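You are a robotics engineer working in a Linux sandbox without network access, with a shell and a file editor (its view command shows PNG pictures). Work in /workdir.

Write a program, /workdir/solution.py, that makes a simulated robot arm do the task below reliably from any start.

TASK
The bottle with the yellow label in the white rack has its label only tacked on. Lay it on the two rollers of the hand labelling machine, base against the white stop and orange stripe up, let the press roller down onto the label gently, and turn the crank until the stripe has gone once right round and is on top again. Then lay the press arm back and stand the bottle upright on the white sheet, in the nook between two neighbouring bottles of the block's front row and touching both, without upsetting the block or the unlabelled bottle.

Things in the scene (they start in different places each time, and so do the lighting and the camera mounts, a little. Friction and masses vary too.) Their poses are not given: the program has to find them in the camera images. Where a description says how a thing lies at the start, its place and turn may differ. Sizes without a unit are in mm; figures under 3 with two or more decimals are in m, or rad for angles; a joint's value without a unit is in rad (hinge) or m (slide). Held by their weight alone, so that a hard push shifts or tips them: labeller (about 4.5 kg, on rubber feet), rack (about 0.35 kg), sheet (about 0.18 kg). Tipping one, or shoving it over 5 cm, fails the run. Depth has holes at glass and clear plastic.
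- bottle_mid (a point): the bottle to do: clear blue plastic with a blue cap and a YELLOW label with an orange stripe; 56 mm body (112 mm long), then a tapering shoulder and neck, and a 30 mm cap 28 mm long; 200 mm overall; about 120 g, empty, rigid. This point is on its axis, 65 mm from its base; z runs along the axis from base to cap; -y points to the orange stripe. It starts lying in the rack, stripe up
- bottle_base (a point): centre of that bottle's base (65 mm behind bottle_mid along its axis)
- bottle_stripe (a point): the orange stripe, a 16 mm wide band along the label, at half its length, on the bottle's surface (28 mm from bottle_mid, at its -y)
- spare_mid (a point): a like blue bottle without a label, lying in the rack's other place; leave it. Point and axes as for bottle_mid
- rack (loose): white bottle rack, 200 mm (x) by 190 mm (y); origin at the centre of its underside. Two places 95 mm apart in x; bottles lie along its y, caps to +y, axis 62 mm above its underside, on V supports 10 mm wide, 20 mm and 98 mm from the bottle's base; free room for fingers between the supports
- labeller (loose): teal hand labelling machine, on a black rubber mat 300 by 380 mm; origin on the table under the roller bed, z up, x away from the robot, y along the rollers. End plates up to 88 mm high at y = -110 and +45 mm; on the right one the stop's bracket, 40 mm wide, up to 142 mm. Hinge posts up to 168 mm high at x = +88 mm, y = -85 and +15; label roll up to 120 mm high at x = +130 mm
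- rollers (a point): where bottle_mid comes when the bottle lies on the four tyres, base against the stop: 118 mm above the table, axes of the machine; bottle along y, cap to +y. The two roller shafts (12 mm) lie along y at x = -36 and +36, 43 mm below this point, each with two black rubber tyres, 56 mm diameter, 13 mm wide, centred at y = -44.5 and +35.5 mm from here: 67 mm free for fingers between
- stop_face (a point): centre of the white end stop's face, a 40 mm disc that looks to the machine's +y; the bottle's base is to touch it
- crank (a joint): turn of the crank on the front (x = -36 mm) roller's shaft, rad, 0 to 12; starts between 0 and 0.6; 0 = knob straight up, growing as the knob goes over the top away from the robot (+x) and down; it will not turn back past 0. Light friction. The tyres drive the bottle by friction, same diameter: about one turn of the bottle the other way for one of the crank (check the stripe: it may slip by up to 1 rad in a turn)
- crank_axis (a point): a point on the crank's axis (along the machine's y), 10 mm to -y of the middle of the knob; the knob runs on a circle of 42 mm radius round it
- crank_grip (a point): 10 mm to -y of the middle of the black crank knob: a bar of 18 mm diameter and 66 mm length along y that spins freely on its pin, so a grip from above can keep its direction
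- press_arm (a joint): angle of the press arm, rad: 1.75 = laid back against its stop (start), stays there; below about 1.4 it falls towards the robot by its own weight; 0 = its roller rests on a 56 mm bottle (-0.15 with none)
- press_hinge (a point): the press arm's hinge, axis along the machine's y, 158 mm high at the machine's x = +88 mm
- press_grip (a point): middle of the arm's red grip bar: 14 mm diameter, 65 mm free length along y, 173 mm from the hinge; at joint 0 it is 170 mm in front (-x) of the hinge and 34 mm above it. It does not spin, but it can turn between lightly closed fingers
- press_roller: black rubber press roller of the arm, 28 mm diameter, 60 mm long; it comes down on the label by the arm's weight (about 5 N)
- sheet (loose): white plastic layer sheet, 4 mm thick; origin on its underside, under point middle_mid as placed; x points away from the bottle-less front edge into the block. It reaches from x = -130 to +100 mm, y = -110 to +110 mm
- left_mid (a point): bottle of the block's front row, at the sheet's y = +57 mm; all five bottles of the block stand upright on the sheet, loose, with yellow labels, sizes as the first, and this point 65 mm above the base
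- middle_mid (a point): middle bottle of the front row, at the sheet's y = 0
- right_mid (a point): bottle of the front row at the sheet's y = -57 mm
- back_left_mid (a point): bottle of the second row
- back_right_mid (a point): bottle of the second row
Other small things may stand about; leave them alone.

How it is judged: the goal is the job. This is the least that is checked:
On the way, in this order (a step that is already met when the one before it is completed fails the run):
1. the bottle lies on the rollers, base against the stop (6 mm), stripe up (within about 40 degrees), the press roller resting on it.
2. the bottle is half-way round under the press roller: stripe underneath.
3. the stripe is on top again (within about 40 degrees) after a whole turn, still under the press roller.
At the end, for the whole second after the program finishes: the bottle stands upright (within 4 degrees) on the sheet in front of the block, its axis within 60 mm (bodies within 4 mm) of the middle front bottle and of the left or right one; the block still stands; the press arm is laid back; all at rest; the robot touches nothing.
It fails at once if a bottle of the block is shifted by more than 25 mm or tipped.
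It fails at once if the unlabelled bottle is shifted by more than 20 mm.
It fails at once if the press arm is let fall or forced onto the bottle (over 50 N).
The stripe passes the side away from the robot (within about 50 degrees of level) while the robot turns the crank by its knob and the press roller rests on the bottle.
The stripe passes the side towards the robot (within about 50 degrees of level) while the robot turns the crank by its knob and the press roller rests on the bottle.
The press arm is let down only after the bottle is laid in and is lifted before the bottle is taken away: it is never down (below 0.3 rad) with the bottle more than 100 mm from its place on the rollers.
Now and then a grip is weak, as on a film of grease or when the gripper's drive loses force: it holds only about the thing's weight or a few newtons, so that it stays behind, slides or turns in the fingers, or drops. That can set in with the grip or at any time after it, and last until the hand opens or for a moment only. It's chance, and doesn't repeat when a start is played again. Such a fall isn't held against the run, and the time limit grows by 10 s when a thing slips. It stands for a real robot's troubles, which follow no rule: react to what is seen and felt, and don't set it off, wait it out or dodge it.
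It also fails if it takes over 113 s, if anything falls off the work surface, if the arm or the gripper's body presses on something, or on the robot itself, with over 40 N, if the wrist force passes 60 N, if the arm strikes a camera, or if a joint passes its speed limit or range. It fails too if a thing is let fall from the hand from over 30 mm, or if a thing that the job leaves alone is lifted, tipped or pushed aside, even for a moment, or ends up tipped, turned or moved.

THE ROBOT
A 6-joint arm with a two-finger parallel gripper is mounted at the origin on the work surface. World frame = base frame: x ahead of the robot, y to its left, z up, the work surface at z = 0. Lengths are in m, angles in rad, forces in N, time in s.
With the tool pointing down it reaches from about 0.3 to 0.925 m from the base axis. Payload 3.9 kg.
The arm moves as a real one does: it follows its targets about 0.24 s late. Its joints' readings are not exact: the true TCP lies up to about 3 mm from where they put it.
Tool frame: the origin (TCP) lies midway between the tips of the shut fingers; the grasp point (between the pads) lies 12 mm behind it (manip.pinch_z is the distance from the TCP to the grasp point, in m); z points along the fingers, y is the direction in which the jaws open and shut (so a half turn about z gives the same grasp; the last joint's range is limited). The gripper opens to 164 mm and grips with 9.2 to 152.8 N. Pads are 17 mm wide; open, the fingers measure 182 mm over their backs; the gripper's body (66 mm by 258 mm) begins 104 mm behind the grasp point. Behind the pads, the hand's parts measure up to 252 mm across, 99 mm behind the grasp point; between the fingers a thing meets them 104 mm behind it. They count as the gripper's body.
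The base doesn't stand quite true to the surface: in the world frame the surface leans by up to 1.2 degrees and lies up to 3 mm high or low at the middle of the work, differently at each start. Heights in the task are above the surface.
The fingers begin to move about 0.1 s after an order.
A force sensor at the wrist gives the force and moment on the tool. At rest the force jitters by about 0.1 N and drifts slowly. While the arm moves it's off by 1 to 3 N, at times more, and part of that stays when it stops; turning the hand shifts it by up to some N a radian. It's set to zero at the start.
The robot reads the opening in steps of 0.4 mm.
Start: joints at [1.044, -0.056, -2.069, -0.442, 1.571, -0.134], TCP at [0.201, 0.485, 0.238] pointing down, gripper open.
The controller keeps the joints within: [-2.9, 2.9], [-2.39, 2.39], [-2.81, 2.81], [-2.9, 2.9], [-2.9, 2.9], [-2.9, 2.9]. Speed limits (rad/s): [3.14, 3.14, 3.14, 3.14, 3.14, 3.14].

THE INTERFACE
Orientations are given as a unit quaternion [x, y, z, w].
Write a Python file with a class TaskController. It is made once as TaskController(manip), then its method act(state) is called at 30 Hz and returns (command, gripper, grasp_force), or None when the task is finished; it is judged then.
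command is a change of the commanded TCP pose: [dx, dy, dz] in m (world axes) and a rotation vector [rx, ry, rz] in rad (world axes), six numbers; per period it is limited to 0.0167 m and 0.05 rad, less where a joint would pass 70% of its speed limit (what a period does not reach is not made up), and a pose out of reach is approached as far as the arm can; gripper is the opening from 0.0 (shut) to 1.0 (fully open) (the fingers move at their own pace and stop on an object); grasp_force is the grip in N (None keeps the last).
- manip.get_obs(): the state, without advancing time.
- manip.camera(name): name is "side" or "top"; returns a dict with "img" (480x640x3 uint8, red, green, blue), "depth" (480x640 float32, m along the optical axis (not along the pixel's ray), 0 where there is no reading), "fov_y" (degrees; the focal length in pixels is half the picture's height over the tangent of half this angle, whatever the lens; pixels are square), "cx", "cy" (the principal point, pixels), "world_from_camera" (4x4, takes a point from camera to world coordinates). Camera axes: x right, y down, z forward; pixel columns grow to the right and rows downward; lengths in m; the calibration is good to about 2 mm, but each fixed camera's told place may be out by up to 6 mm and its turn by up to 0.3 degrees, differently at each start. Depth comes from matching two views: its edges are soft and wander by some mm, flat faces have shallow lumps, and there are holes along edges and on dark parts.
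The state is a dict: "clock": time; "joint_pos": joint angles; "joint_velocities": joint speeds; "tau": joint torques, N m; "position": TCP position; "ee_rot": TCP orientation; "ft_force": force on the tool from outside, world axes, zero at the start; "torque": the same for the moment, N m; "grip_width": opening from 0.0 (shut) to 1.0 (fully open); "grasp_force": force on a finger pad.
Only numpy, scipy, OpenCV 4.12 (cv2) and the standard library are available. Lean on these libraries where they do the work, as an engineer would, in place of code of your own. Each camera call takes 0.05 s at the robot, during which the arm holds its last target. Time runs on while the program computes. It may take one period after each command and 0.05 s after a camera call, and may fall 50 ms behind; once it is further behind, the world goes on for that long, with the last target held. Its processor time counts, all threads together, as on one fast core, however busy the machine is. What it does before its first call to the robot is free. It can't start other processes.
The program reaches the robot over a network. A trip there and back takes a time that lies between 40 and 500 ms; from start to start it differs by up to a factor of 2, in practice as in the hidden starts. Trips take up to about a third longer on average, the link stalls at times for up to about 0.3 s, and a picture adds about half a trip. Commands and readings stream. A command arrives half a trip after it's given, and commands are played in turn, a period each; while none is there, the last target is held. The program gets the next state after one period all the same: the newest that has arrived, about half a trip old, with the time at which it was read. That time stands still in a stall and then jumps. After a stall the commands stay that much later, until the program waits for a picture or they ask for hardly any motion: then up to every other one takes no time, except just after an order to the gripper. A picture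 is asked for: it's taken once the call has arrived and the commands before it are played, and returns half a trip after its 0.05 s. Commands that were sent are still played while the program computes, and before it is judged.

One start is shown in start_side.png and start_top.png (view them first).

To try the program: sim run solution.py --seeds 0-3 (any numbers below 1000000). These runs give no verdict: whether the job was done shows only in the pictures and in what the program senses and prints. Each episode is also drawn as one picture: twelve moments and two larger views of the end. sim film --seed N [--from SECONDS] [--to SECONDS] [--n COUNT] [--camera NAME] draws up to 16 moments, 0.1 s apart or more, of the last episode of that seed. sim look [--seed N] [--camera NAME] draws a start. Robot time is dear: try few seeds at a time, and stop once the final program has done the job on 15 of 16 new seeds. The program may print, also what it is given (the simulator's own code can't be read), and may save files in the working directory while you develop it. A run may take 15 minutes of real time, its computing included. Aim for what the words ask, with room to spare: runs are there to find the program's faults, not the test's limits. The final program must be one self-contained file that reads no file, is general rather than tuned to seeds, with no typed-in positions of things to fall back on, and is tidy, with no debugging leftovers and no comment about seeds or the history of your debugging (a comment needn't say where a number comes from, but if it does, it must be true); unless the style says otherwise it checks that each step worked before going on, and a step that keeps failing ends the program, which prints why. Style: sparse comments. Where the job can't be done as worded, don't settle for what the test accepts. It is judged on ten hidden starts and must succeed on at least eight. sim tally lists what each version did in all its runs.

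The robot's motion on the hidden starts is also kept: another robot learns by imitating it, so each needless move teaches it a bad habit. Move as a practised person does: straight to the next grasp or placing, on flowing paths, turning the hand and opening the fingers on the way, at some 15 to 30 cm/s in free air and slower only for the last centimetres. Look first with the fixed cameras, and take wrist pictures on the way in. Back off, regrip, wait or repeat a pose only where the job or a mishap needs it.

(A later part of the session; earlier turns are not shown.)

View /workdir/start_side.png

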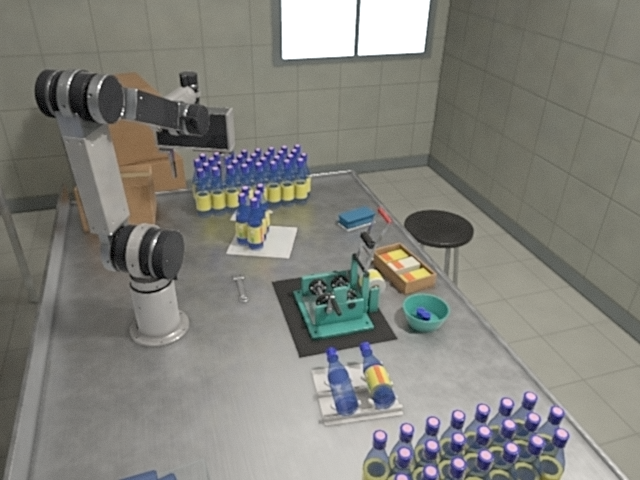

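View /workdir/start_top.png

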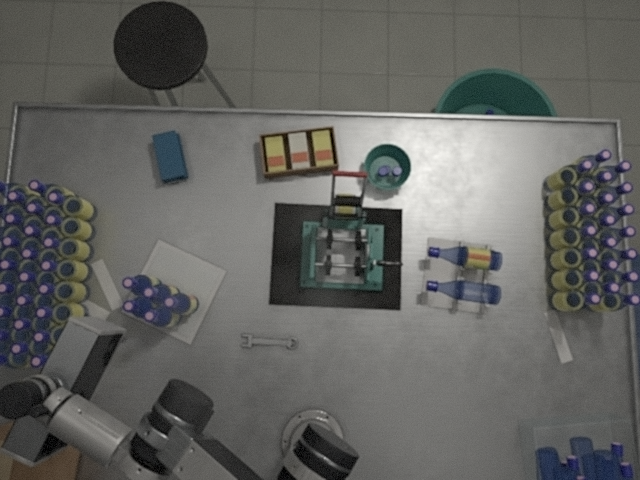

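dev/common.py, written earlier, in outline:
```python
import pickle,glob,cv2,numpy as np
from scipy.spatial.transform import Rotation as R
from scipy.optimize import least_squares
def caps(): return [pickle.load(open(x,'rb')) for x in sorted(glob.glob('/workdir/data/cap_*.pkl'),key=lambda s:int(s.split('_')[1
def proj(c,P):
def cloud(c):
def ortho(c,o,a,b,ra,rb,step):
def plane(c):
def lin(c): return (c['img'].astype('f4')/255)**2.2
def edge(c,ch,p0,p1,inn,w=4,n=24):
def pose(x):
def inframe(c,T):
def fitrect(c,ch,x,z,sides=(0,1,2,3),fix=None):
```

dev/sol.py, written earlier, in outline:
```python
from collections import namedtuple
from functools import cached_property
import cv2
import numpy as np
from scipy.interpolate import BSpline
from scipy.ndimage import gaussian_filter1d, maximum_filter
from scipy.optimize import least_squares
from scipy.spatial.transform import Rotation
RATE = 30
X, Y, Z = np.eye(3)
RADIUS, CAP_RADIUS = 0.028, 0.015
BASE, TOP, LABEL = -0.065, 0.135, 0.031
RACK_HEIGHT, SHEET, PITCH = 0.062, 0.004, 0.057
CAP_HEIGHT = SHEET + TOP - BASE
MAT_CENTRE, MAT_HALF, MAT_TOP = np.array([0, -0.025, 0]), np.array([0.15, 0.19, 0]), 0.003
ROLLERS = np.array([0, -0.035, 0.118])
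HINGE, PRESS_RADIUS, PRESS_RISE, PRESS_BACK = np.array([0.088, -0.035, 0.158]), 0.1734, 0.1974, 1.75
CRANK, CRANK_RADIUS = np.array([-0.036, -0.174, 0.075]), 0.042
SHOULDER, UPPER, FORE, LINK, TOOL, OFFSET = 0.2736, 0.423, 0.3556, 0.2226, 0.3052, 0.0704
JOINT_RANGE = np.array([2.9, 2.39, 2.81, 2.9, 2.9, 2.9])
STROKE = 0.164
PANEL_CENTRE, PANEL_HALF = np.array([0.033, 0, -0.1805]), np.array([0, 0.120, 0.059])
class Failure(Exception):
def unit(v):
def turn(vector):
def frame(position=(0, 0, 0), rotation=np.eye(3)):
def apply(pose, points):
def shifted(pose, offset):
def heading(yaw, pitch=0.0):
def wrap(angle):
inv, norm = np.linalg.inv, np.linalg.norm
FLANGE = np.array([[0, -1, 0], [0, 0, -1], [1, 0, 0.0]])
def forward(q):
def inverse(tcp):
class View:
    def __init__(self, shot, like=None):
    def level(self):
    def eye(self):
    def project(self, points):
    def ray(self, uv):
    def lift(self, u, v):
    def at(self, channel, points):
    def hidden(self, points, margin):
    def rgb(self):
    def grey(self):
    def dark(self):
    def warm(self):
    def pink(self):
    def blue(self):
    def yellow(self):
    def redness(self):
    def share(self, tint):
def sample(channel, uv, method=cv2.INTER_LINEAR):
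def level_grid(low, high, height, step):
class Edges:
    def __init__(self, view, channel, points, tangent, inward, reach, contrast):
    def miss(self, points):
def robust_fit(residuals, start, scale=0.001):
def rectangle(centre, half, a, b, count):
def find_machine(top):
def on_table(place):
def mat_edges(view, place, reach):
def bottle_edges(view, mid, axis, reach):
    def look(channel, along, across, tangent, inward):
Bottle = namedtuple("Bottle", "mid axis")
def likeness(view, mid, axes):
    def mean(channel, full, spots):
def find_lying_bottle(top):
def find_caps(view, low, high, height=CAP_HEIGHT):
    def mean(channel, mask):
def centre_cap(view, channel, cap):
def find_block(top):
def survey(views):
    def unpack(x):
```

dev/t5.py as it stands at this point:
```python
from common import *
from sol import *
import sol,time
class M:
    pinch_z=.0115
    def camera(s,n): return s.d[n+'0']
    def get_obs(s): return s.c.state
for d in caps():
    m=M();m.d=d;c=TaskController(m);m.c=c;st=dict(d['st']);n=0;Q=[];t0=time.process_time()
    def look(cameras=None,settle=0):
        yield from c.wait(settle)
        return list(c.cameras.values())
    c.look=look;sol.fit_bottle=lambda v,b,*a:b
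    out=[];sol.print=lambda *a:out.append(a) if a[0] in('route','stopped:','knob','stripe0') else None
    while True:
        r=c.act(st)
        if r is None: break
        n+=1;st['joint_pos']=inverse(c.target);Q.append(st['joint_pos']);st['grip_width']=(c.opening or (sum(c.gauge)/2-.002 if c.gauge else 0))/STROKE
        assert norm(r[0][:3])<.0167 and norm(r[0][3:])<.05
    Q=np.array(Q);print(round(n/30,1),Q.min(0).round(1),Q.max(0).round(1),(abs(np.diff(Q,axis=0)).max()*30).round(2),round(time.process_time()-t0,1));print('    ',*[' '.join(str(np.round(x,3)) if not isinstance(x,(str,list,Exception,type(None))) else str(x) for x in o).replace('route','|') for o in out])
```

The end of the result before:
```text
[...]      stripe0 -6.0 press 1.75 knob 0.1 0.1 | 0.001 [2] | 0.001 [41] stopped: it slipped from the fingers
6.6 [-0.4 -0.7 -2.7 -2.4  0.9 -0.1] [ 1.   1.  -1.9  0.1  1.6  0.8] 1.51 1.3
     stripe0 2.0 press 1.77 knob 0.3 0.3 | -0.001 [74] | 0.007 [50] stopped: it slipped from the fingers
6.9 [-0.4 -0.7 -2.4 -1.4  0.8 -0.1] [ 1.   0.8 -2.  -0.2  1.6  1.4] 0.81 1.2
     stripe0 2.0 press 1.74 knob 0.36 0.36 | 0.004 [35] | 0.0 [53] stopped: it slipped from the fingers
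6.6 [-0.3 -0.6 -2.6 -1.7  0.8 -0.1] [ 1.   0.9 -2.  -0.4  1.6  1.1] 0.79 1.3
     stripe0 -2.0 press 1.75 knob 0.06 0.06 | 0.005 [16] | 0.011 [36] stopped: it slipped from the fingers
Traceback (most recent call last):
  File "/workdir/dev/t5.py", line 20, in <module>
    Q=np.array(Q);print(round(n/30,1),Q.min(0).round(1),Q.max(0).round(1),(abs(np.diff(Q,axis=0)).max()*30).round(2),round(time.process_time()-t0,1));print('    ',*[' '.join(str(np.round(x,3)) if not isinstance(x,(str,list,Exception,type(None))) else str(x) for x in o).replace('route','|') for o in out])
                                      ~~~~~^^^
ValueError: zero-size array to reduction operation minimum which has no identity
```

```bash
cd /workdir; python3 - <<'E'
s=open('dev/t5.py').read()
s=s.replace("(c.opening or (sum(c.gauge)/2-.002 if c.gauge else 0))","(c.opening or m.size)").replace("    c.look=look;","    oc=c.close\n    def close(size,g):\n        m.size=size\n        yield from oc(size,g)\n    c.close=close;c.look=look;").replace("    Q=np.array(Q);","    Q=np.array(Q or [np.zeros(6)]*2);")
open('dev/t5.py','w').write(s)
E
OPENBLAS_NUM_THREADS=1 python3 dev/t5.py
```

```text
45.9 [-0.4 -0.6 -2.6 -1.5  0.8 -0.1] [ 1.   0.9 -0.8  0.6  2.   2.1] 1.29 1.9
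     stripe0 -2.0 press 1.76 knob 0.36 0.36 | 0.007 [17] | 0.004 [35] | 0.008 [23] | 0.012 [0] | 0.01 [0] | 0.001 [11] | 0.011 [0]
45.7 [-0.7 -0.9 -2.7 -2.4  0.8 -0.1] [ 1.   1.1 -1.3  0.3  2.1  2.1] 1.97 2.0
     stripe0 2.0 press 1.76 knob 0.18 0.18 | -0.002 [74] | 0.006 [42] | 0.008 [23] | 0.012 [0] | 0.011 [0] | 0.001 [11] | 0.011 [0]
44.8 [-0.5 -0.6 -2.6 -1.9  0.8 -0.1] [ 1.   0.9 -0.8  0.6  2.   1.9] 1.26 1.7
     stripe0 2.0 press 1.77 knob 0.26 0.26 | 0.012 [15] | 0.002 [17] | 0.008 [23] | 0.012 [0] | 0.01 [0] | 0.001 [10] | 0.011 [0]
46.3 [-0.5 -0.6 -2.6 -1.3  0.8 -0.1] [ 1.   0.7 -1.2  0.3  2.1  2.1] 0.91 1.8
     stripe0 2.0 press 1.74 knob 0.24 4.62 | 0.008 [0] | 0.001 [31] | 0.007 [23] | 0.012 [0] | 0.01 [0] | 0.001 [11] | 0.011 [0]
45.1 [-0.3 -0.6 -2.6 -1.7  0.8 -0.1] [ 1.   0.6 -1.3  0.2  2.2  2.2] 1.53 1.7
     stripe0 2.0 press 1.75 knob 0.58 0.58 | 0.003 [14] | 0.001 [25] | 0.005 [23] | 0.011 [0] | 0.009 [0] | 0.0 [11] | 0.011 [0]
45.4 [-0.4 -0.6 -2.6 -1.3  0.8 -0.1] [ 1.   1.  -0.6  0.7  2.   2.1] 0.91 1.7
     stripe0 2.0 press 1.75 knob 0.2 0.2 | 0.009 [3] | 0.006 [31] | 0.008 [23] | 0.012 [0] | 0.011 [0] | 0.001 [11] | 0.011 [0]
46.5 [-0.5 -0.5 -2.6 -1.5  0.8 -0.1] [ 1.   0.8 -1.3  0.3  2.1  2.2] 1.16 1.8
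     stripe0 -6.0 press 1.75 knob 0.1 0.1 | 0.001 [2] | 0.001 [41] | 0.005 [23] | 0.012 [0] | 0.011 [0] | 0.001 [11] | 0.011 [0]
45.9 [-0.4 -0.7 -2.7 -2.4  0.9 -0.1] [ 1.   1.  -1.1  0.4  2.   2.2] 2.13 1.9
     stripe0 2.0 press 1.77 knob 0.3 0.3 | -0.001 [74] | 0.007 [50] | 0.006 [23] | 0.012 [0] | 0.01 [0] | 0.001 [11] | 0.011 [0]
46.5 [-0.4 -0.7 -2.6 -1.4  0.8 -0.1] [ 1.   0.8 -1.3  0.2  2.1  2.1] 1.19 1.9
     stripe0 2.0 press 1.74 knob 0.36 0.36 | 0.004 [35] | 0.0 [53] | 0.007 [23] | 0.012 [0] | 0.01 [0] | 0.001 [11] | 0.011 [0]
45.5 [-0.4 -0.6 -2.6 -1.7  0.8 -0.1] [ 1.   0.9 -1.1  0.3  2.1  1.9] 1.43 2.0
     stripe0 -2.0 press 1.75 knob 0.06 0.06 | 0.005 [16] | 0.01 [36] | 0.008 [23] | 0.012 [0] | 0.011 [0] | 0.001 [10] | 0.011 [0]
0.0 [0. 0. 0. 0. 0. 0.] [0. 0. 0. 0. 0. 0.] 0.0 1.4
     stripe0 2.0 press 1.75 knob 0.06 0.06 | -0.028 [74] stopped: no clear way for the arm
45.7 [-0.6 -0.8 -2.6 -2.4  0.8 -0.1] [ 1.   1.1 -1.3  0.3  2.1  2.1] 1.85 2.0
     stripe0 -2.0 press 1.74 knob 0.08 0.08 | 0.004 [56] | 0.006 [33] | 0.008 [23] | 0.012 [0] | 0.011 [0] | 0.001 [11] | 0.011 [0]
44.9 [-0.4 -0.7 -2.6 -2.1  0.8 -0.1] [ 1.   0.9 -0.8  0.5  2.   2.1] 1.65 1.8
     stripe0 -2.0 press 1.73 knob -0.02 6.26 | 0.004 [56] | 0.002 [13] | 0.007 [23] | 0.012 [0] | 0.012 [0] | 0.001 [11] | 0.011 [0]
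45.6 [-0.4 -0.7 -2.7 -2.   0.8 -0.1] [ 1.   0.9 -1.2  0.3  2.1  2.2] 2.08 1.7
     stripe0 -2.0 press 1.74 knob 0.46 0.46 | 0.01 [30] | 0.001 [36] | 0.006 [23] | 0.011 [0] | 0.01 [0] | 0.001 [11] | 0.011 [0]
```

```bash
cd /workdir; cat > dev/t6.py <<'E'
from common import *
from sol import *
import sol
class M:
    pinch_z=.0115
    def camera(s,n): return s.d[n+'0']
    def get_obs(s): return s.c.state
for k,d in enumerate(caps()):
    m=M();m.d=d;c=TaskController(m);m.c=c;sol.print=lambda *a:None
    B=[];c.pick=lambda b,l:(B.append(b) or iter([np.zeros(6)]));c.act(d['st']);b=B[0];c.opening=.084;c.state=dict(c.state,grip_width=.5)
    for lean in(46,40,-46):
        L=np.radians(lean);jaws=unit(np.cross(Z,b.axis));p=grasp_pose(b.mid,-np.sin(L)*b.axis-np.cos(L)*Z,jaws)
        o=[]
        for up in(0,.08):
            pp=shifted(p,Z*up);g=c.clearance(pp[None,:3,3],pp[None,:3,:3])[0];o+=['hand %.0f wrist %.0f'%(g[:25].min()*1e3,g[25:27].min()*1e3),(g[33:]*1e3).round()]
        print(k,lean,b.mid[:2].round(2),*o,c.arm.joints(p).round(1))
E
OPENBLAS_NUM_THREADS=1 python3 dev/t6.py
```

```text
0 46 [ 0.55 -0.33] hand 18 wrist 72 [ 86.  75.  58.  68.  89. 213. 406.] hand 98 wrist 79 [109. 143. 135. 141. 155. 212. 406.] [-0.3  0.8 -2.1 -1.5  0.8  1.4]
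0 40 [ 0.55 -0.33] hand 28 wrist 98 [107.  95.  78.  88. 112. 212. 406.] hand 108 wrist 110 [129. 157. 156. 162. 178. 216. 403.] [-0.4  0.7 -2.1 -1.4  0.9  1.3]
0 -46 [ 0.55 -0.33] hand 22 wrist 151 [196. 224. 248. 255. 272. 407. 211.] hand 99 wrist 220 [272. 303. 328. 333. 348. 430. 189.] [-0.9  0.7 -1.5 -0.   2.1  0.7]
1 46 [ 0.46 -0.44] hand 18 wrist 98 [ 55.  42.  54.  75.  75. 174. 444.] hand 98 wrist 171 [132. 103.  90. 117. 133. 149. 470.] [-0.7  1.1 -2.3 -2.4  1.1  0.6]
1 40 [ 0.46 -0.44] hand 28 wrist 125 [ 84.  62.  70. 103. 105. 164. 455.] hand 108 wrist 196 [161. 131. 114. 139. 155. 147. 472.] [-0.7  0.9 -2.3 -2.2  1.2  0.6]
1 -46 [ 0.46 -0.44] hand 22 wrist 151 [202. 240. 275. 275. 278. 514. 105.] hand 99 wrist 220 [279. 319. 355. 355. 357. 535.  83.] [-1.   0.9 -1.   0.4  1.8  0.3]
2 46 [ 0.51 -0.36] hand 18 wrist 79 [ 73.  78. 101. 103.  91. 184. 435.] hand 98 wrist 117 [153. 146. 152. 163. 155. 174. 445.] [-0.4  0.9 -2.2 -1.9  0.8  1.1]
2 40 [ 0.51 -0.36] hand 28 wrist 98 [ 97.  99. 117. 116. 112. 181. 437.] hand 108 wrist 138 [176. 170. 171. 183. 180. 178. 440.] [-0.5  0.8 -2.3 -1.8  0.9  1.1]
2 -46 [ 0.51 -0.36] hand 22 wrist 151 [199. 231. 260. 262. 275. 438. 180.] hand 99 wrist 220 [275. 310. 340. 342. 352. 461. 158.] [-1.   0.7 -1.4  0.1  2.1  0.5]
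3 46 [ 0.46 -0.44] hand 18 wrist 119 [106.  94.  95. 117. 132. 227. 391.] hand 98 wrist 158 [182. 173. 167. 183. 205. 232. 387.] [-0.6  0.7 -2.1 -1.3  0.8  1.5]
3 40 [ 0.46 -0.44] hand 28 wrist 138 [131. 116. 112. 137. 148. 226. 393.] hand 108 wrist 187 [205. 193. 184. 203. 222. 234. 385.] [-0.6  0.7 -2.1 -1.3  0.9  1.4]
3 -46 [ 0.46 -0.44] hand 22 wrist 151 [195. 220. 240. 250. 271. 381. 238.] hand 99 wrist 220 [270. 298. 320. 328. 345. 403. 216.] [-1.2  0.7 -1.6 -0.1  2.2  0.7]
4 46 [ 0.38 -0.29] hand 18 wrist 79 [110. 145. 101.  90.  95.  61. 558.] hand 98 wrist 153 [184. 183. 101.  90.  95.  67. 552.] [-0.3  0.7 -2.6 -1.7  0.8  1.5]
4 40 [ 0.38 -0.29] hand 28 wrist 98 [127. 154. 100.  89.  94.  59. 560.] hand 108 wrist 172 [202. 182. 100.  89.  94.  70. 548.] [-0.4  0.6 -2.6 -1.7  0.9  1.4]
4 -46 [ 0.38 -0.29] hand 22 wrist 151 [198. 229. 256. 260. 274. 265. 353.] hand 99 wrist 220 [274. 308. 282. 276. 279. 296. 323.] [-1.1  0.4 -2.  -0.2  2.1  0.6]
5 46 [ 0.47 -0.34] hand 18 wrist 54 [ 92. 102. 113. 123. 137. 180. 438.] hand 87 wrist 65 [125. 177. 186. 193. 203. 189. 430.] [-0.4  0.6 -2.2 -1.3  0.8  1.6]
5 40 [ 0.47 -0.34] hand 28 wrist 81 [116. 118. 126. 138. 155. 178. 441.] hand 98 wrist 96 [143. 189. 199. 207. 211. 189. 429.] [-0.4  0.6 -2.3 -1.3  0.9  1.5]
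5 -46 [ 0.47 -0.34] hand 22 wrist 151 [194. 220. 240. 250. 271. 317. 302.] hand 99 wrist 220 [270. 298. 320. 328. 337. 342. 277.] [-1.1  0.6 -1.8 -0.2  2.2  0.7]
6 46 [ 0.51 -0.44] hand 18 wrist 125 [115.  87.  67. 107. 108. 236. 382.] hand 98 wrist 193 [183. 159. 136. 163. 177. 234. 385.] [-0.5  0.8 -2.1 -1.5  0.8  1.3]
6 40 [ 0.51 -0.44] hand 28 wrist 138 [144. 115.  92. 127. 129. 236. 383.] hand 108 wrist 217 [211. 186. 161. 189. 199. 238. 381.] [-0.5  0.8 -2.1 -1.5  0.9  1.3]
6 -46 [ 0.51 -0.44] hand 22 wrist 151 [197. 225. 250. 256. 273. 443. 175.] hand 99 wrist 220 [272. 304. 330. 334. 348. 464. 154.] [-1.1  0.8 -1.4  0.1  2.1  0.6]
7 46 [ 0.48 -0.29] hand 18 wrist 79 [ 61.  63.  84.  98.  82. 113. 506.] hand 98 wrist 139 [139. 124. 123. 115. 120.  88. 531.] [-0.4  1.  -2.4 -2.4  0.9  0.8]
7 40 [ 0.48 -0.29] hand 28 wrist 99 [ 85.  81.  97. 113.  99. 103. 516.] hand 108 wrist 151 [164. 149. 128. 118. 123.  88. 530.] [-0.4  0.9 -2.5 -2.2  1.   0.8]
7 -46 [ 0.48 -0.29] hand 22 wrist 151 [201. 237. 272. 272. 277. 422. 197.] hand 99 wrist 220 [278. 317. 352. 352. 356. 446. 172.] [-0.8  0.7 -1.4  0.2  1.9  0.4]
8 46 [ 0.59 -0.39] hand 18 wrist 77 [ 82.  69.  41.  42.  64. 276. 342.] hand 98 wrist 85 [ 85.  94. 114. 122. 135. 274. 344.] [-0.4  0.8 -2.  -1.4  0.8  1.3]
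8 40 [ 0.59 -0.39] hand 28 wrist 102 [103.  91.  65.  68.  91. 276. 342.] hand 108 wrist 116 [106. 111. 130. 146. 162. 278. 340.] [-0.4  0.8 -2.  -1.3  0.9  1.3]
8 -46 [ 0.59 -0.39] hand 22 wrist 151 [196. 223. 247. 254. 272. 474. 145.] hand 99 wrist 220 [272. 302. 327. 332. 347. 494. 125.] [-0.9  0.8 -1.2  0.1  2.1  0.7]
9 46 [ 0.6  -0.35] hand 18 wrist 62 [ 62.  47.  48.  65.  87. 246. 372.] hand 98 wrist 74 [120. 126. 109. 120. 136. 237. 381.] [-0.3  0.9 -2.1 -1.7  0.8  1.1]
9 40 [ 0.6  -0.35] hand 28 wrist 85 [ 91.  73.  66.  85. 107. 244. 374.] hand 108 wrist 101 [135. 153. 134. 146. 162. 241. 378.] [-0.4  0.8 -2.1 -1.6  0.9  1.1]
9 -46 [ 0.6  -0.35] hand 22 wrist 151 [198. 230. 258. 261. 274. 499. 119.] hand 99 wrist 220 [275. 309. 338. 341. 351. 520.  99.] [-0.8  0.9 -1.1  0.2  2.   0.6]
10 46 [ 0.42 -0.39] hand 18 wrist 85 [ 81.  98.  82.  82.  82. 113. 506.] hand 98 wrist 163 [149. 144. 116. 106. 111.  83. 536.] [-0.6  1.1 -2.4 -2.6  1.   0.6]
10 40 [ 0.42 -0.39] hand 28 wrist 109 [100. 111. 117. 110. 101. 100. 519.] hand 108 wrist 185 [172. 166. 120. 110. 115.  80. 538.] [-0.6  1.  -2.5 -2.4  1.1  0.6]
10 -46 [ 0.42 -0.39] hand 22 wrist 151 [202. 239. 275. 275. 278. 440. 178.] hand 99 wrist 220 [279. 319. 355. 355. 357. 464. 154.] [-1.   0.7 -1.4  0.2  1.9  0.3]
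11 46 [ 0.52 -0.4 ] hand 18 wrist 88 [ 52.  49.  63.  66.  66. 191. 427.] hand 98 wrist 164 [129. 104.  95. 119. 138. 165. 454.] [-0.6  1.1 -2.2 -2.4  1.2  0.4]
11 40 [ 0.52 -0.4 ] hand 28 wrist 113 [ 78.  64.  73. 104. 104. 181. 438.] hand 108 wrist 188 [156. 130. 115. 139. 159. 163. 456.] [-0.6  1.  -2.2 -2.2  1.2  0.5]
11 -46 [ 0.52 -0.4 ] hand 22 wrist 151 [203. 241. 277. 277. 278. 545.  73.] hand 99 wrist 220 [279. 320. 357. 357. 358. 566.  52.] [-0.9  1.  -0.8  0.5  1.8  0.2]
12 46 [ 0.43 -0.3 ] hand 18 wrist 79 [102. 135. 112. 102.  94.  83. 535.] hand 94 wrist 159 [172. 188. 112. 102. 107.  71. 547.] [-0.4  0.9 -2.5 -2.1  0.8  1.1]
12 40 [ 0.43 -0.3 ] hand 28 wrist 98 [120. 144. 114. 104. 109.  79. 539.] hand 105 wrist 178 [192. 195. 114. 104. 109.  76. 543.] [-0.4  0.8 -2.5 -2.   0.9  1.1]
12 -46 [ 0.43 -0.3 ] hand 22 wrist 151 [200. 233. 264. 266. 275. 347. 271.] hand 99 wrist 220 [276. 313. 344. 345. 353. 374. 244.] [-1.   0.5 -1.7  0.   2.   0.5]
13 46 [ 0.57 -0.34] hand 18 wrist 72 [ 62.  31.  20.  35.  66. 207. 412.] hand 98 wrist 83 [123. 111.  81.  89. 111. 192. 427.] [-0.4  0.9 -2.2 -2.   0.9  0.9]
13 40 [ 0.57 -0.34] hand 28 wrist 93 [ 87.  59.  40.  54.  88. 202. 416.] hand 108 wrist 107 [136. 139. 110. 118. 141. 194. 424.] [-0.4  0.8 -2.2 -1.9  1.   0.9]
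13 -46 [ 0.57 -0.34] hand 22 wrist 151 [200. 234. 266. 267. 276. 494. 124.] hand 99 wrist 220 [276. 313. 346. 346. 354. 515. 103.] [-0.8  0.8 -1.2  0.3  2.   0.4]
```

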